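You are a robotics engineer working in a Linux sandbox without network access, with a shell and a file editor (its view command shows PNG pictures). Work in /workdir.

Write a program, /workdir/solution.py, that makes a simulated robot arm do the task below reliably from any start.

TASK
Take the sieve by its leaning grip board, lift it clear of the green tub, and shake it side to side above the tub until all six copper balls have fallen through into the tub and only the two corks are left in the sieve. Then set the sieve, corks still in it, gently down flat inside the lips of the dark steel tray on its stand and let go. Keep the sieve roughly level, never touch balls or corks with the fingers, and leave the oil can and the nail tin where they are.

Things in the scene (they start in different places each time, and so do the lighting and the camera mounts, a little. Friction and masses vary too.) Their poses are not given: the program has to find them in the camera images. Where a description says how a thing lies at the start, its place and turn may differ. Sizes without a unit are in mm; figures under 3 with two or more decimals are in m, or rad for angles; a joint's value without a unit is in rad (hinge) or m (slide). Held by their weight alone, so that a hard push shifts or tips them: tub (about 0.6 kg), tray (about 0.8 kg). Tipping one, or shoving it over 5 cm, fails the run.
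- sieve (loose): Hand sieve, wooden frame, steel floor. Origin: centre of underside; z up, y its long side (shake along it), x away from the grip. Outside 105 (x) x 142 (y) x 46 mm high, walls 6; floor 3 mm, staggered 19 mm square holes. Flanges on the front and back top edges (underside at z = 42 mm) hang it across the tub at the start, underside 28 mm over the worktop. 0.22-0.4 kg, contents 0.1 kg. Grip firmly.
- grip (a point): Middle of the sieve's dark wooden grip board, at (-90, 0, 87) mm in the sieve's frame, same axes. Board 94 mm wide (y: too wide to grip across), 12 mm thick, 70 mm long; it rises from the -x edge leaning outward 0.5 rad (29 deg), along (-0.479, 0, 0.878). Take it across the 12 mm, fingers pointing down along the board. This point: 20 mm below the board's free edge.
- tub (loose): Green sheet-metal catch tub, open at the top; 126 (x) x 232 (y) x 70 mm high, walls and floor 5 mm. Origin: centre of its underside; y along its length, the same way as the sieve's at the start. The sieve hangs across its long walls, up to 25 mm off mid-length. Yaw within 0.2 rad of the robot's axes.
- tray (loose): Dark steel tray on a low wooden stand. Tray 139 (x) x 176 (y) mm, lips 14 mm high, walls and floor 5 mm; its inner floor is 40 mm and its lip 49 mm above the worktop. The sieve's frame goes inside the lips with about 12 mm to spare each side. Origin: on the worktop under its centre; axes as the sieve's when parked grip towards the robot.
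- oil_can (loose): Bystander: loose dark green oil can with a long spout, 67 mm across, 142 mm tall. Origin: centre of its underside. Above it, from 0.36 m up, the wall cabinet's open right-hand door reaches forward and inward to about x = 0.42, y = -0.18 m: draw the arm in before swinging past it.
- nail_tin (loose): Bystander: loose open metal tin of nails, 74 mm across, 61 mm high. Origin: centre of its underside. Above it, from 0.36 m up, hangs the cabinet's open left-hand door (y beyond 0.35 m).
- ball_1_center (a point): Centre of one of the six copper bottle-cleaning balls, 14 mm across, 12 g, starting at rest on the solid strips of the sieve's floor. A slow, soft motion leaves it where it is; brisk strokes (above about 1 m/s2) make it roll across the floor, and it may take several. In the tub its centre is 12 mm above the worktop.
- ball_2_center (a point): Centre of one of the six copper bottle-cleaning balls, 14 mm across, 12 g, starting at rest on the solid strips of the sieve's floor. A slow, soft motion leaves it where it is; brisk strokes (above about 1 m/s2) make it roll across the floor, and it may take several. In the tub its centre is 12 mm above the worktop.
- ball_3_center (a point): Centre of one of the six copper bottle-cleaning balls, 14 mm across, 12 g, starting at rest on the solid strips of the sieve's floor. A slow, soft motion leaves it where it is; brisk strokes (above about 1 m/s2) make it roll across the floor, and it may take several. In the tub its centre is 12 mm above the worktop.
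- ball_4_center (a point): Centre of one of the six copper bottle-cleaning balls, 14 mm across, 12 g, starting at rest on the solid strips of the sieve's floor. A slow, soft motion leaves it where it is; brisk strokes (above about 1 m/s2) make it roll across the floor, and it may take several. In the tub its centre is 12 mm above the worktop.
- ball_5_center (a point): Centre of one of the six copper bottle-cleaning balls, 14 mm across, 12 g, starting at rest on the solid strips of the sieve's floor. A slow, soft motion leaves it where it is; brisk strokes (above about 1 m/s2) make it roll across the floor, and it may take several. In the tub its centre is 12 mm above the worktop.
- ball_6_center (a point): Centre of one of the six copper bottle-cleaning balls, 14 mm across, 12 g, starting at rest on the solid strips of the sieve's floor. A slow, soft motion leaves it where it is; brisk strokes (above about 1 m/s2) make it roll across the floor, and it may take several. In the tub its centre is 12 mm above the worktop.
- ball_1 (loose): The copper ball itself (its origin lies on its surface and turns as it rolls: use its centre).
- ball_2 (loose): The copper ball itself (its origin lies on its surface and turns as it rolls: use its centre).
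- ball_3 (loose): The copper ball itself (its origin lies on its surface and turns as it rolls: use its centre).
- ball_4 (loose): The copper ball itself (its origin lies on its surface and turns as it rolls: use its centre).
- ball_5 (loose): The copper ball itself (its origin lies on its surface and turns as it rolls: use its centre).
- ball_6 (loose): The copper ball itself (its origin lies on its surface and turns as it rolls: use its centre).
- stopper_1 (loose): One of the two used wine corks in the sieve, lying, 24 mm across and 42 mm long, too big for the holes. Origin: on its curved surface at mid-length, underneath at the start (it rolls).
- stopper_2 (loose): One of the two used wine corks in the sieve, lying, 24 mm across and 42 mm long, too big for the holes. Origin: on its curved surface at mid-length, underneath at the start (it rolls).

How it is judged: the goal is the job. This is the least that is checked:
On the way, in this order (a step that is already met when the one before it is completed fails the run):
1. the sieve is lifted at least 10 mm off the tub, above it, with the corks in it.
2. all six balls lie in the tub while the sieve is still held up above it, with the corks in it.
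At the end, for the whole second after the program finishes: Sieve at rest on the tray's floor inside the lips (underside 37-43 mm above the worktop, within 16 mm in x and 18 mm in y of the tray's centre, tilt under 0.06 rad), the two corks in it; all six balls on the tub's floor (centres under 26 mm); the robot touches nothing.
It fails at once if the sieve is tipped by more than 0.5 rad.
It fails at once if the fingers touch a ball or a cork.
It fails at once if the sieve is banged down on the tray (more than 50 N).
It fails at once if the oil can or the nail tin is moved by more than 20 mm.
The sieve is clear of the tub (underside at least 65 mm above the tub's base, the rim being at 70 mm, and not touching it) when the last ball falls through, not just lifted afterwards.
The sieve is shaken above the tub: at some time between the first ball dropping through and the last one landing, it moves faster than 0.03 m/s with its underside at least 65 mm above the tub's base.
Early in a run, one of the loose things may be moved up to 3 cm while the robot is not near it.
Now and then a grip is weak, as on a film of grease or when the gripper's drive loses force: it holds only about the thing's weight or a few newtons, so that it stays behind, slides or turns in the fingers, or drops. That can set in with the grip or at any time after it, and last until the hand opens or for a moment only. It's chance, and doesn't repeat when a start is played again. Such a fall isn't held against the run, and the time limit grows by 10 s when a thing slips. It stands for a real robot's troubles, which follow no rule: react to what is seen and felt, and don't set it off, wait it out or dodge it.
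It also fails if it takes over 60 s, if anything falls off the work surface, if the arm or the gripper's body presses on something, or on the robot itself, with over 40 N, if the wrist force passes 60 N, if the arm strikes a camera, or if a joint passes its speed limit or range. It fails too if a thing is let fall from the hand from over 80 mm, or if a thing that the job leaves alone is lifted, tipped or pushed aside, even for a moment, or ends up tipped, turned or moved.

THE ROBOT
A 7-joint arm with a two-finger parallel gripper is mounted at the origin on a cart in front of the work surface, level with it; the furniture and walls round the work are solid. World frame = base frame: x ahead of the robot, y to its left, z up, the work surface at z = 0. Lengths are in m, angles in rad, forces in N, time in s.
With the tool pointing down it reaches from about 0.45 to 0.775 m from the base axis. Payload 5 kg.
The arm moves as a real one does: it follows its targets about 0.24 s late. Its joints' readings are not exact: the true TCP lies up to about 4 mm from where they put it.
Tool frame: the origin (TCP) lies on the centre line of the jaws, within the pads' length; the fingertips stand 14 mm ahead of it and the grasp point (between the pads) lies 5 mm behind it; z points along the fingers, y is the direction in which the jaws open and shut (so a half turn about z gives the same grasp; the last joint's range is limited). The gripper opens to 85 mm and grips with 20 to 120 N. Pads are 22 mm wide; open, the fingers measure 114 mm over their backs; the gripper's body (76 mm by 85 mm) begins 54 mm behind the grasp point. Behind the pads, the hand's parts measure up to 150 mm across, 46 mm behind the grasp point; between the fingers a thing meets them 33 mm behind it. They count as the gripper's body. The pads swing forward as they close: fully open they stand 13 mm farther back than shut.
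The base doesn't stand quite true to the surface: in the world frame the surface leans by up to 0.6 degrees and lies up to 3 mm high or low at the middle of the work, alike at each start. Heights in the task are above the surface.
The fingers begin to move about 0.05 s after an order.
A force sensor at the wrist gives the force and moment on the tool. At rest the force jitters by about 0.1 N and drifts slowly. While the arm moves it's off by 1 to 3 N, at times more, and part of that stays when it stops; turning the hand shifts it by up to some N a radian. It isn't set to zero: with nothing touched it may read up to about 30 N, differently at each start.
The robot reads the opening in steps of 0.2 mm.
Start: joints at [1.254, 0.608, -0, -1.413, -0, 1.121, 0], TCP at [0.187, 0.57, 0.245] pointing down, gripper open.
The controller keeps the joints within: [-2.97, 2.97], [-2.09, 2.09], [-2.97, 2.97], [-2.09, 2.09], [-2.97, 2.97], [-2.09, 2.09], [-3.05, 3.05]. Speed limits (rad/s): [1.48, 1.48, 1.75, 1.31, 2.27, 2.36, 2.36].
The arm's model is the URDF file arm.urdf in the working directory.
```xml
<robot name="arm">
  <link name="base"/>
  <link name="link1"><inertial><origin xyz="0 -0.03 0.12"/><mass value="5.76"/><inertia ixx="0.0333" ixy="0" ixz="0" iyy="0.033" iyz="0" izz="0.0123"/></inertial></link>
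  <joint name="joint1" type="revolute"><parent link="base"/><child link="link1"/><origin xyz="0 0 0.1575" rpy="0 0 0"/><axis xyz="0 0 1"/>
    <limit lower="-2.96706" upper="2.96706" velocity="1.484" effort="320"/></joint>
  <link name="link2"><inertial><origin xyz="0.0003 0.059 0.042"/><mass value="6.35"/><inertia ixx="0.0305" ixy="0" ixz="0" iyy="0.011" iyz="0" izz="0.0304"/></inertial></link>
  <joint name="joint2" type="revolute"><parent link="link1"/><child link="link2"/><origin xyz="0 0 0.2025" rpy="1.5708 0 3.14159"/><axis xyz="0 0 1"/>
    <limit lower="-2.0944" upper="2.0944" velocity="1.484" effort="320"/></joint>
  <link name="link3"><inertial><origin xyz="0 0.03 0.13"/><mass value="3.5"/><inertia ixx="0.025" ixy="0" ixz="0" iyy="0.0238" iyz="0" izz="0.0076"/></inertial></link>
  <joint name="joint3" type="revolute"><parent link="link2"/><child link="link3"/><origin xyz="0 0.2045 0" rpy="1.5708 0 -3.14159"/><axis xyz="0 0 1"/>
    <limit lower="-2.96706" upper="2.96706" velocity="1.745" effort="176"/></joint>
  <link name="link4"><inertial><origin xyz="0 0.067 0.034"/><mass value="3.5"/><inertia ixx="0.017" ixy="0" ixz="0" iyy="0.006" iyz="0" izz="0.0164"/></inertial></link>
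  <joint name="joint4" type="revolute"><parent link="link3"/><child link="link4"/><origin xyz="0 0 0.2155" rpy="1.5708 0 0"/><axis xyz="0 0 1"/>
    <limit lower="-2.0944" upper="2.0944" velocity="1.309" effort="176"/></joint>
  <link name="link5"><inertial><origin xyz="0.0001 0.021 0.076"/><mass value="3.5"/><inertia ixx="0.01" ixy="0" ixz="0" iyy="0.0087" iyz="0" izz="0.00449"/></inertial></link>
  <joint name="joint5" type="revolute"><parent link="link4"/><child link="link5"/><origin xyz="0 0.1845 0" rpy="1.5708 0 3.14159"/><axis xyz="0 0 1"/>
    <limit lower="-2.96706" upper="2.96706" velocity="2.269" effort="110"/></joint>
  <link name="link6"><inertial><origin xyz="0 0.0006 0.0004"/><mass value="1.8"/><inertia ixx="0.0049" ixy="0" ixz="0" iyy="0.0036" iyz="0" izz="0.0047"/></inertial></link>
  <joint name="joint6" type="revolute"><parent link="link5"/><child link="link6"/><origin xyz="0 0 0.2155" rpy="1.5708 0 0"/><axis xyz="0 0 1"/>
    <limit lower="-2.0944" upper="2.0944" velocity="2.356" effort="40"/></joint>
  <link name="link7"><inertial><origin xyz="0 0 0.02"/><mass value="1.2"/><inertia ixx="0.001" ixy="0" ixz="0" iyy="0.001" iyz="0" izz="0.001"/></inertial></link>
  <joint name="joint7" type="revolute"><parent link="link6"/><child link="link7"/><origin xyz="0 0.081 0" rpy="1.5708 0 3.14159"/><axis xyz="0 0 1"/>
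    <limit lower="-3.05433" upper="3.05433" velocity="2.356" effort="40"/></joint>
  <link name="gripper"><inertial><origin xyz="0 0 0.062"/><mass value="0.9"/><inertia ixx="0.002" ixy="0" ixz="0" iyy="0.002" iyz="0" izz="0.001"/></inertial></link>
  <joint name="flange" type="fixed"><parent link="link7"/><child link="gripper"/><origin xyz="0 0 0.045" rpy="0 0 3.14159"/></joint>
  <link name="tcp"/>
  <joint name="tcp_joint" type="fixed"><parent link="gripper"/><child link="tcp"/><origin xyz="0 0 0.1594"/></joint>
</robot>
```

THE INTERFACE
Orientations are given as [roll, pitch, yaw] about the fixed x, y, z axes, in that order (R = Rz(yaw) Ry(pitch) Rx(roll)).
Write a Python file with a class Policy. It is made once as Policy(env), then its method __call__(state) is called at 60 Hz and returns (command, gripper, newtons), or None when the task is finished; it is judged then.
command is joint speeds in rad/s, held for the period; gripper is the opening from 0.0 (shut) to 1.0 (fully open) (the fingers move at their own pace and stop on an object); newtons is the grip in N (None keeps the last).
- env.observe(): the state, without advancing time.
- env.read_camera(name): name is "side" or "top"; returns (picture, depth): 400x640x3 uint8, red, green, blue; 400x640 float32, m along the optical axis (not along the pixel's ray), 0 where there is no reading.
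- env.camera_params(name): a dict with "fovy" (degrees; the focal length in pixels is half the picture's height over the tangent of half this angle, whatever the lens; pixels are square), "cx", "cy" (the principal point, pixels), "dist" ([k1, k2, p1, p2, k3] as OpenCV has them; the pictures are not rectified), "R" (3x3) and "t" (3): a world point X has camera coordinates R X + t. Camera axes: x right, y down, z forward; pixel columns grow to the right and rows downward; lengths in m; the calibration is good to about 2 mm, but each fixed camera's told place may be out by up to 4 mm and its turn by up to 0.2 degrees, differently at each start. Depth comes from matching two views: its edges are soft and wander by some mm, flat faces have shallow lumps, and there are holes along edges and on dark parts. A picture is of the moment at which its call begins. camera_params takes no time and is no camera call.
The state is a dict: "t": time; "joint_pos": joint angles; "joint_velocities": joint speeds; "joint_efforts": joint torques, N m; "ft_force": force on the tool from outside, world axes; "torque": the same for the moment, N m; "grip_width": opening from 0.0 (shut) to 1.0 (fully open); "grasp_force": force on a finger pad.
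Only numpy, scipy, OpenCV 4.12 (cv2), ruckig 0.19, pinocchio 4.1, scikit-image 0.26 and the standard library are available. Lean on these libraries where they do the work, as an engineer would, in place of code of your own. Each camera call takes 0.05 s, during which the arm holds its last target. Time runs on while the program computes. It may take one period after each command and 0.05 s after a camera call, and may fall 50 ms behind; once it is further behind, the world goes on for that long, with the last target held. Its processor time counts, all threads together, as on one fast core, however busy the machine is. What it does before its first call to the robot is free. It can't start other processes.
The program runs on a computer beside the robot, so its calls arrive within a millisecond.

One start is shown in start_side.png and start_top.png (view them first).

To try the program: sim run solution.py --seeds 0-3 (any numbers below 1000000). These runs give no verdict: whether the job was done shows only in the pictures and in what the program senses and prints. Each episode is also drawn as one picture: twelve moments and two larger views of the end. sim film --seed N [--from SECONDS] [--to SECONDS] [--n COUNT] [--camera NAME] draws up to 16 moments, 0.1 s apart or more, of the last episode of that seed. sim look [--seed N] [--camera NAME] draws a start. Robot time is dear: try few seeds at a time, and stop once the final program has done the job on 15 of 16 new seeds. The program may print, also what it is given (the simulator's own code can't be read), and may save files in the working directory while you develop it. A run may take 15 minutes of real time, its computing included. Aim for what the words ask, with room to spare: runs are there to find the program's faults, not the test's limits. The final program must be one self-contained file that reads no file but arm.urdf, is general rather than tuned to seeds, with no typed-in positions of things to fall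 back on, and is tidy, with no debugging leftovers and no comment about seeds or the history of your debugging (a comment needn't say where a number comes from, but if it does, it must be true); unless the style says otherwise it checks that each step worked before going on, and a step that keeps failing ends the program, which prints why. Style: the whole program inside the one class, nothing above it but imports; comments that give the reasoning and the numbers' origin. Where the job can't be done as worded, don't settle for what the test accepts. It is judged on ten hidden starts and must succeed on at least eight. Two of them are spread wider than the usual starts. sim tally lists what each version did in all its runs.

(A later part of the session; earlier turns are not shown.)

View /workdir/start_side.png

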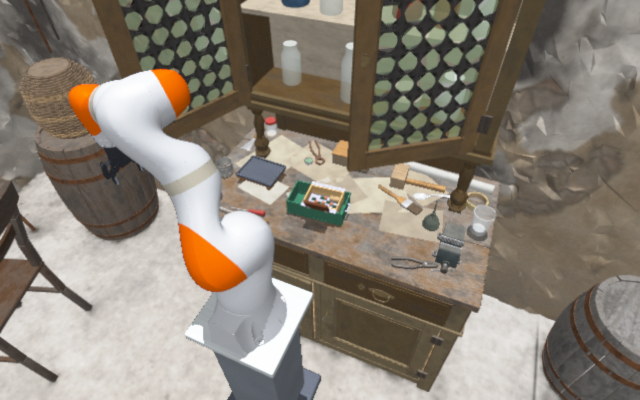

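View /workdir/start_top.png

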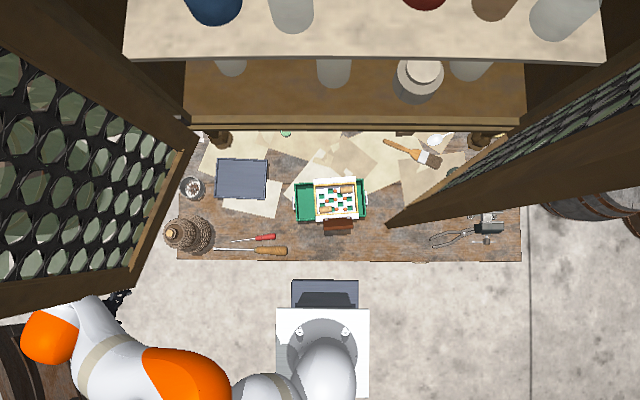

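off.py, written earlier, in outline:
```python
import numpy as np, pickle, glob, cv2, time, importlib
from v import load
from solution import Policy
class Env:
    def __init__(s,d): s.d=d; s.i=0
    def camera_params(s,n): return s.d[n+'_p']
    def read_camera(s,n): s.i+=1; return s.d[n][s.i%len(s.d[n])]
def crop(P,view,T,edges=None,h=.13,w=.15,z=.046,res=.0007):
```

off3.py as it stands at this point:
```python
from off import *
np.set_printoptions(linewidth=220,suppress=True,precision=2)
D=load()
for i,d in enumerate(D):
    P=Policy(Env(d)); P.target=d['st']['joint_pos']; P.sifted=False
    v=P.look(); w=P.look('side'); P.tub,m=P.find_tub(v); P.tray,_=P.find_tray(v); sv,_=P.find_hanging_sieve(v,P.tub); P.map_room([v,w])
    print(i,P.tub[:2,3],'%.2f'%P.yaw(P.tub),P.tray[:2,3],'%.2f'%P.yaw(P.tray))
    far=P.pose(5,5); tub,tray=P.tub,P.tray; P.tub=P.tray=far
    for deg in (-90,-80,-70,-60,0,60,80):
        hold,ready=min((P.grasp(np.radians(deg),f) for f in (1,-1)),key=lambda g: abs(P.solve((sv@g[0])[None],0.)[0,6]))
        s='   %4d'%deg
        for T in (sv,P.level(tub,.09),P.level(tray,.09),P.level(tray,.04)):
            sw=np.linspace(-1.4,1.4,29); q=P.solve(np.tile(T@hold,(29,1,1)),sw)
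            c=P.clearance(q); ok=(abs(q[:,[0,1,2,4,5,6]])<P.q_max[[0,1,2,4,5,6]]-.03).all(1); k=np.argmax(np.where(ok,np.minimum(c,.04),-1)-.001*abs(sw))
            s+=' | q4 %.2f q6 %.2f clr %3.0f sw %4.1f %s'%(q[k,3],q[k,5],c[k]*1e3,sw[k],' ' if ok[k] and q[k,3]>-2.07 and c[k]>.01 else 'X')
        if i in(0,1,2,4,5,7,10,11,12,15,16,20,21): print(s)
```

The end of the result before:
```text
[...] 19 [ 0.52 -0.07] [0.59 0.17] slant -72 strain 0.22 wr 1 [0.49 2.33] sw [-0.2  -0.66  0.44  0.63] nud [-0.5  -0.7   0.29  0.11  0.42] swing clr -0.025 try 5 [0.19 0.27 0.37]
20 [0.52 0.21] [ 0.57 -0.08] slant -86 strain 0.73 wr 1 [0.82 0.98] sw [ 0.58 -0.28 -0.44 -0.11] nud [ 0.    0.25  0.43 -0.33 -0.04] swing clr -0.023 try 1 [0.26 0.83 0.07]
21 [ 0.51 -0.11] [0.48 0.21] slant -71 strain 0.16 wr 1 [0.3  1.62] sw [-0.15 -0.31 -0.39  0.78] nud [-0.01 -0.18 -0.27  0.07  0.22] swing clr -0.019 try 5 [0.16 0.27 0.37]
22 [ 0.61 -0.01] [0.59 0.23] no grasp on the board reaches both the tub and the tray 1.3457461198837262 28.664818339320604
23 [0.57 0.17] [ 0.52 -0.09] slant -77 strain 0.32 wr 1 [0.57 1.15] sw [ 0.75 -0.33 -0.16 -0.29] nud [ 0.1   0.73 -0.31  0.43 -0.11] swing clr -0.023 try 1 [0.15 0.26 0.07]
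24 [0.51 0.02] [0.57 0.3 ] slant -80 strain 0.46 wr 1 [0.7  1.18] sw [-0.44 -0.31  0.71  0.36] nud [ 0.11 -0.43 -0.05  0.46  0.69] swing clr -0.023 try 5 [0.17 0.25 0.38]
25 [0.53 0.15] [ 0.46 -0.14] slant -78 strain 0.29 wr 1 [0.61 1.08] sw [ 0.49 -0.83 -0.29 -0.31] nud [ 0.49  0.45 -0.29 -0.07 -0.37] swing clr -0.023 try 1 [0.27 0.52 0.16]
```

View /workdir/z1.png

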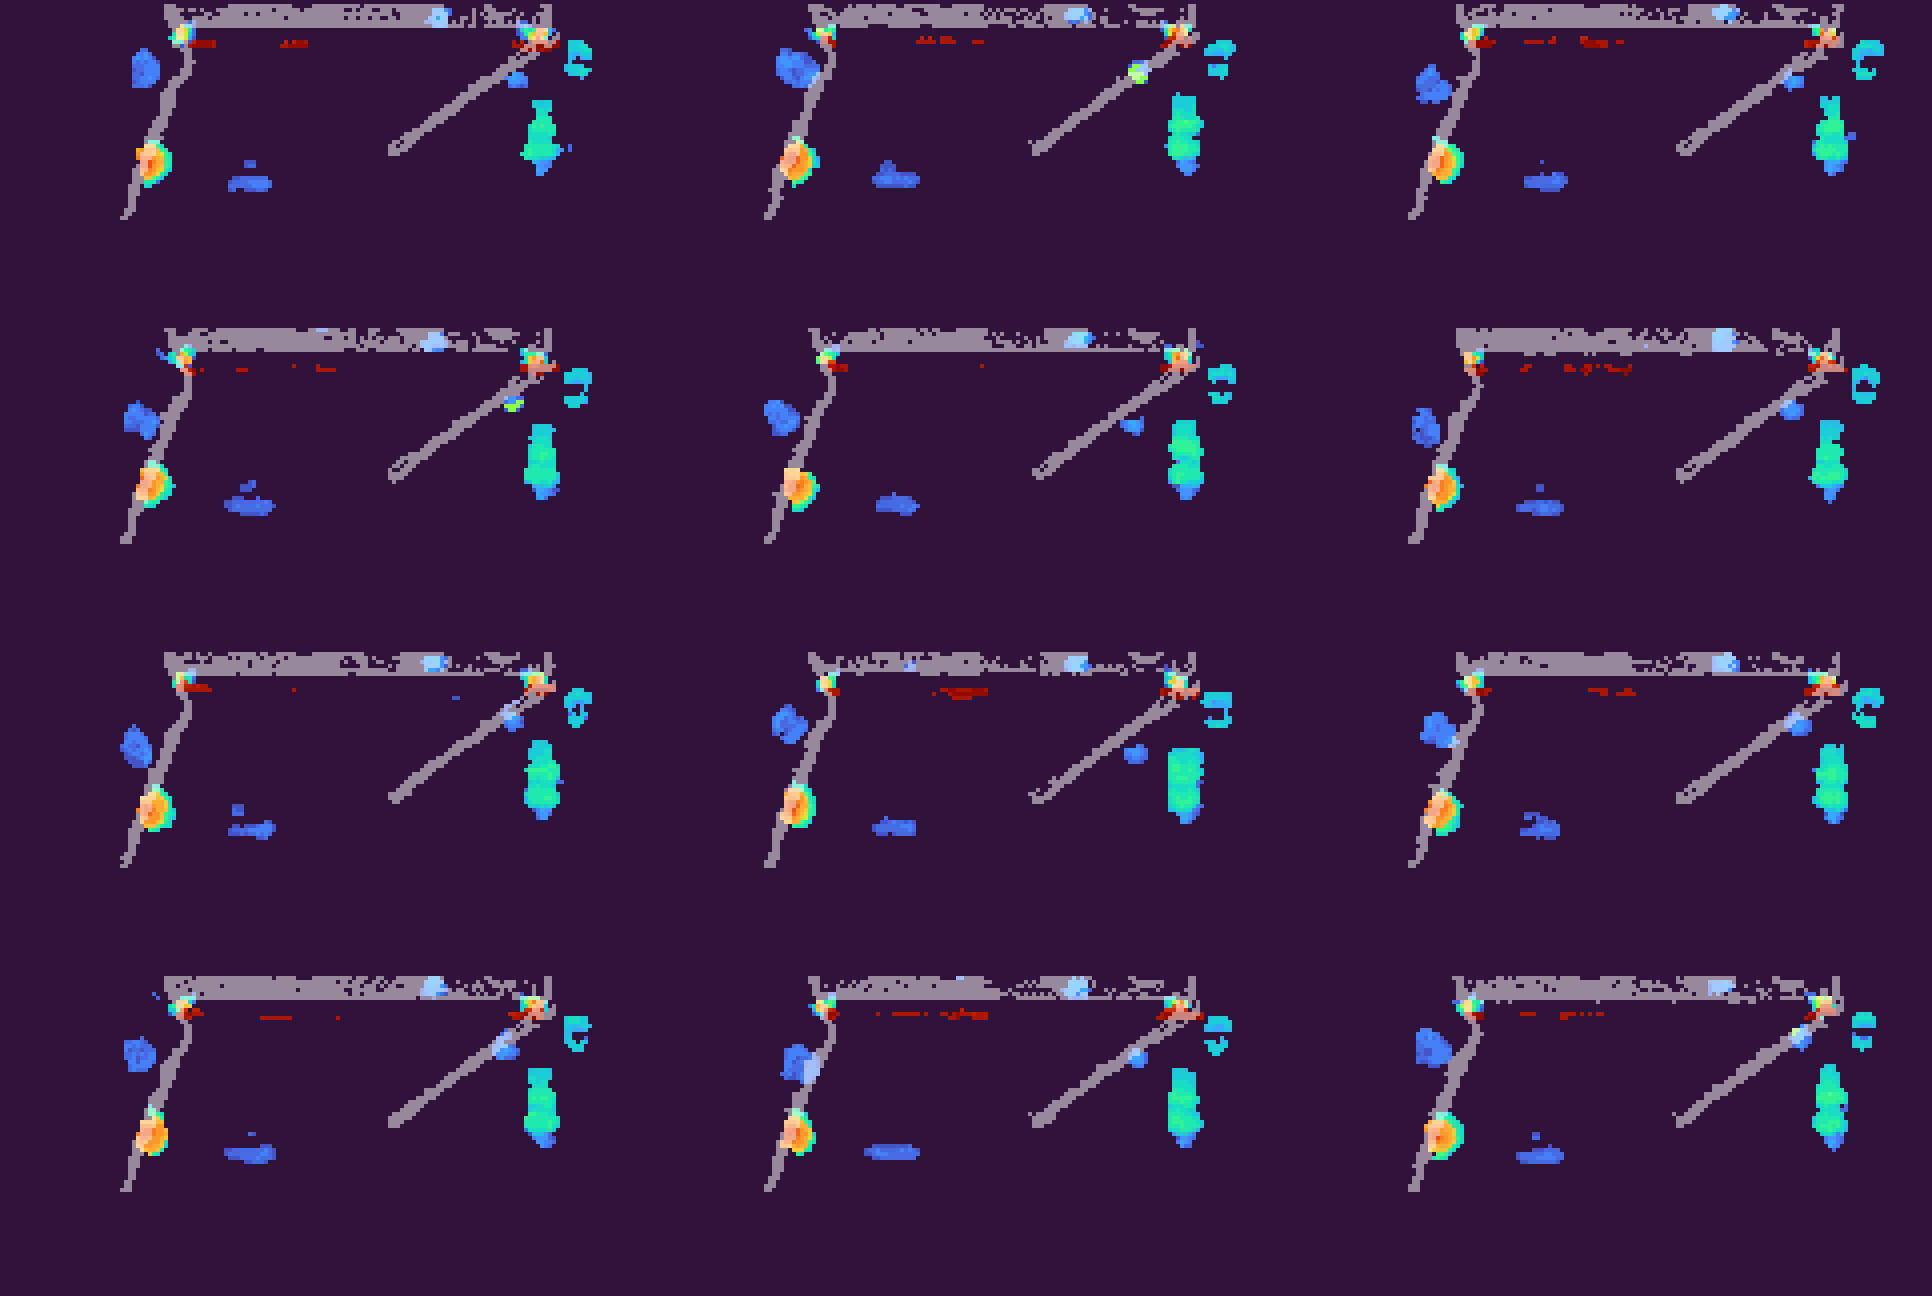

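```bash
cd /workdir; cat > off3.py <<'E'
from off import *
np.set_printoptions(linewidth=220,suppress=True,precision=3)
ims=[]
for i,d in enumerate(load()):
    P=Policy(Env(d)); P.target=d['st']['joint_pos']; P.sifted=False
    v=P.look(); w=P.look('side'); P.tub,m=P.find_tub(v); P.tray,_=P.find_tray(v); P.map_room([v,w])
    p=w['points']; m=(p[...,2]>.025)&(p[...,2]<.07)&(p[...,0]>.5)&(p[...,0]<.67)&(p[...,1]<-.33)&(p[...,1]>-.49)
    print(i,m.sum(),np.median(w['rgb'][m],0),np.median(p[m],0))
    if i<2:
        c=P.spheres(P.target[None])[0]; from scipy import ndimage
        g=ndimage.map_coordinates(P.room,((c-P.MAP_CORNER)/.01).T,order=1,mode='nearest')-P.SPHERES[:,4]; print(np.c_[c,g])
        for x in(v,w):
            dist=(np.linalg.norm(x['points'][:,:,None]-c,axis=-1)-P.SPHERES[:,4]).min(-1)
            im=cv2.applyColorMap(np.nan_to_num((dist+.04)/.08*255,nan=255).clip(0,255).astype(np.uint8),cv2.COLORMAP_JET); far=~(dist<.04); im[far]=x['rgb'][...,::-1][far]
            ims.append(cv2.resize(im[200:400,:300] if x is v else im[50:250,30:330],None,fx=3,fy=3))
sheet(ims,2,'z1.png')
E
python3 off3.py
```

View /workdir/z1.png

```text
0 76 [88.5 89.5 75. ] [ 0.603 -0.478  0.04 ]
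[[ 0.042  0.127  0.553  0.339]
 [ 0.021  0.194  0.635  0.31 ]
 [ 0.032  0.242  0.704  0.259]
 [ 0.121  0.222  0.7    0.214]
 [ 0.14   0.268  0.676  0.176]
 [ 0.141  0.32   0.653  0.131]
 [ 0.126  0.385  0.625  0.094]
 [ 0.136  0.415  0.61   0.069]
 [ 0.177  0.441  0.591  0.034]
 [ 0.216  0.466  0.574 -0.002]
 [ 0.235  0.508  0.552 -0.023]
 [ 0.244  0.551  0.531 -0.004]
 [ 0.187  0.57   0.531  0.019]
 [ 0.176  0.574  0.561  0.044]
 [ 0.187  0.57   0.45   0.039]
 [ 0.187  0.57   0.39   0.051]
 [ 0.187  0.57   0.34   0.051]
 [ 0.153  0.581  0.295  0.117]
 [ 0.221  0.559  0.295  0.063]
 [ 0.158  0.579  0.247  0.154]
 [ 0.215  0.561  0.247  0.118]]
1 91 [117. 120. 105.] [ 0.618 -0.438  0.04 ]
[[ 0.042  0.127  0.553  0.342]
 [ 0.021  0.194  0.635  0.311]
 [ 0.032  0.242  0.704  0.259]
 [ 0.121  0.222  0.7    0.218]
 [ 0.14   0.268  0.676  0.179]
 [ 0.141  0.32   0.653  0.132]
 [ 0.126  0.385  0.625  0.094]
 [ 0.136  0.415  0.61   0.069]
 [ 0.177  0.441  0.591  0.034]
 [ 0.216  0.466  0.574 -0.002]
 [ 0.235  0.508  0.552 -0.023]
 [ 0.244  0.551  0.531 -0.004]
 [ 0.187  0.57   0.531  0.019]
 [ 0.176  0.574  0.561  0.044]
 [ 0.187  0.57   0.45   0.039]
 [ 0.187  0.57   0.39   0.051]
 [ 0.187  0.57   0.34   0.051]
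 [ 0.153  0.581  0.295  0.117]
 [ 0.221  0.559  0.295  0.063]
 [ 0.158  0.579  0.247  0.154]
 [ 0.215  0.561  0.247  0.118]]
2 121 [95. 98. 87.] [ 0.601 -0.459  0.037]
3 71 [101. 106.  94.] [ 0.608 -0.475  0.035]
4 127 [112. 111.  94.] [ 0.553 -0.416  0.036]
5 132 [103.5 103.5  89. ] [ 0.586 -0.455  0.037]
6 106 [92. 96. 86.] [ 0.623 -0.475  0.039]
7 126 [112.  111.5  98. ] [ 0.542 -0.423  0.036]
8 132 [124.5 120.5 100. ] [ 0.608 -0.469  0.037]
9 141 [119. 120. 105.] [ 0.605 -0.458  0.039]
10 127 [112. 109.  92.] [ 0.588 -0.431  0.041]
11 101 [103. 102.  90.] [ 0.636 -0.475  0.043]
12 103 [ 98. 103.  90.] [ 0.537 -0.412  0.035]
13 152 [106. 110.  98.] [ 0.566 -0.421  0.036]
14 141 [ 99. 101.  86.] [ 0.563 -0.425  0.039]
15 124 [96.  93.5 78. ] [ 0.605 -0.449  0.037]
16 151 [ 98. 100.  85.] [ 0.619 -0.442  0.038]
17 111 [ 97. 102.  88.] [ 0.55  -0.439  0.037]
18 104 [110.5 113.   98. ] [ 0.573 -0.426  0.035]
19 152 [91. 93. 81.] [ 0.609 -0.443  0.041]
20 146 [107.  109.5  96. ] [ 0.585 -0.455  0.041]
21 101 [94. 98. 86.] [ 0.617 -0.472  0.035]
22 173 [117. 113.  97.] [ 0.55  -0.4    0.039]
23 131 [106. 107.  89.] [ 0.602 -0.446  0.038]
24 149 [103. 108.  94.] [ 0.572 -0.434  0.04 ]
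25 119 [87. 86. 74.] [ 0.583 -0.446  0.038]
```

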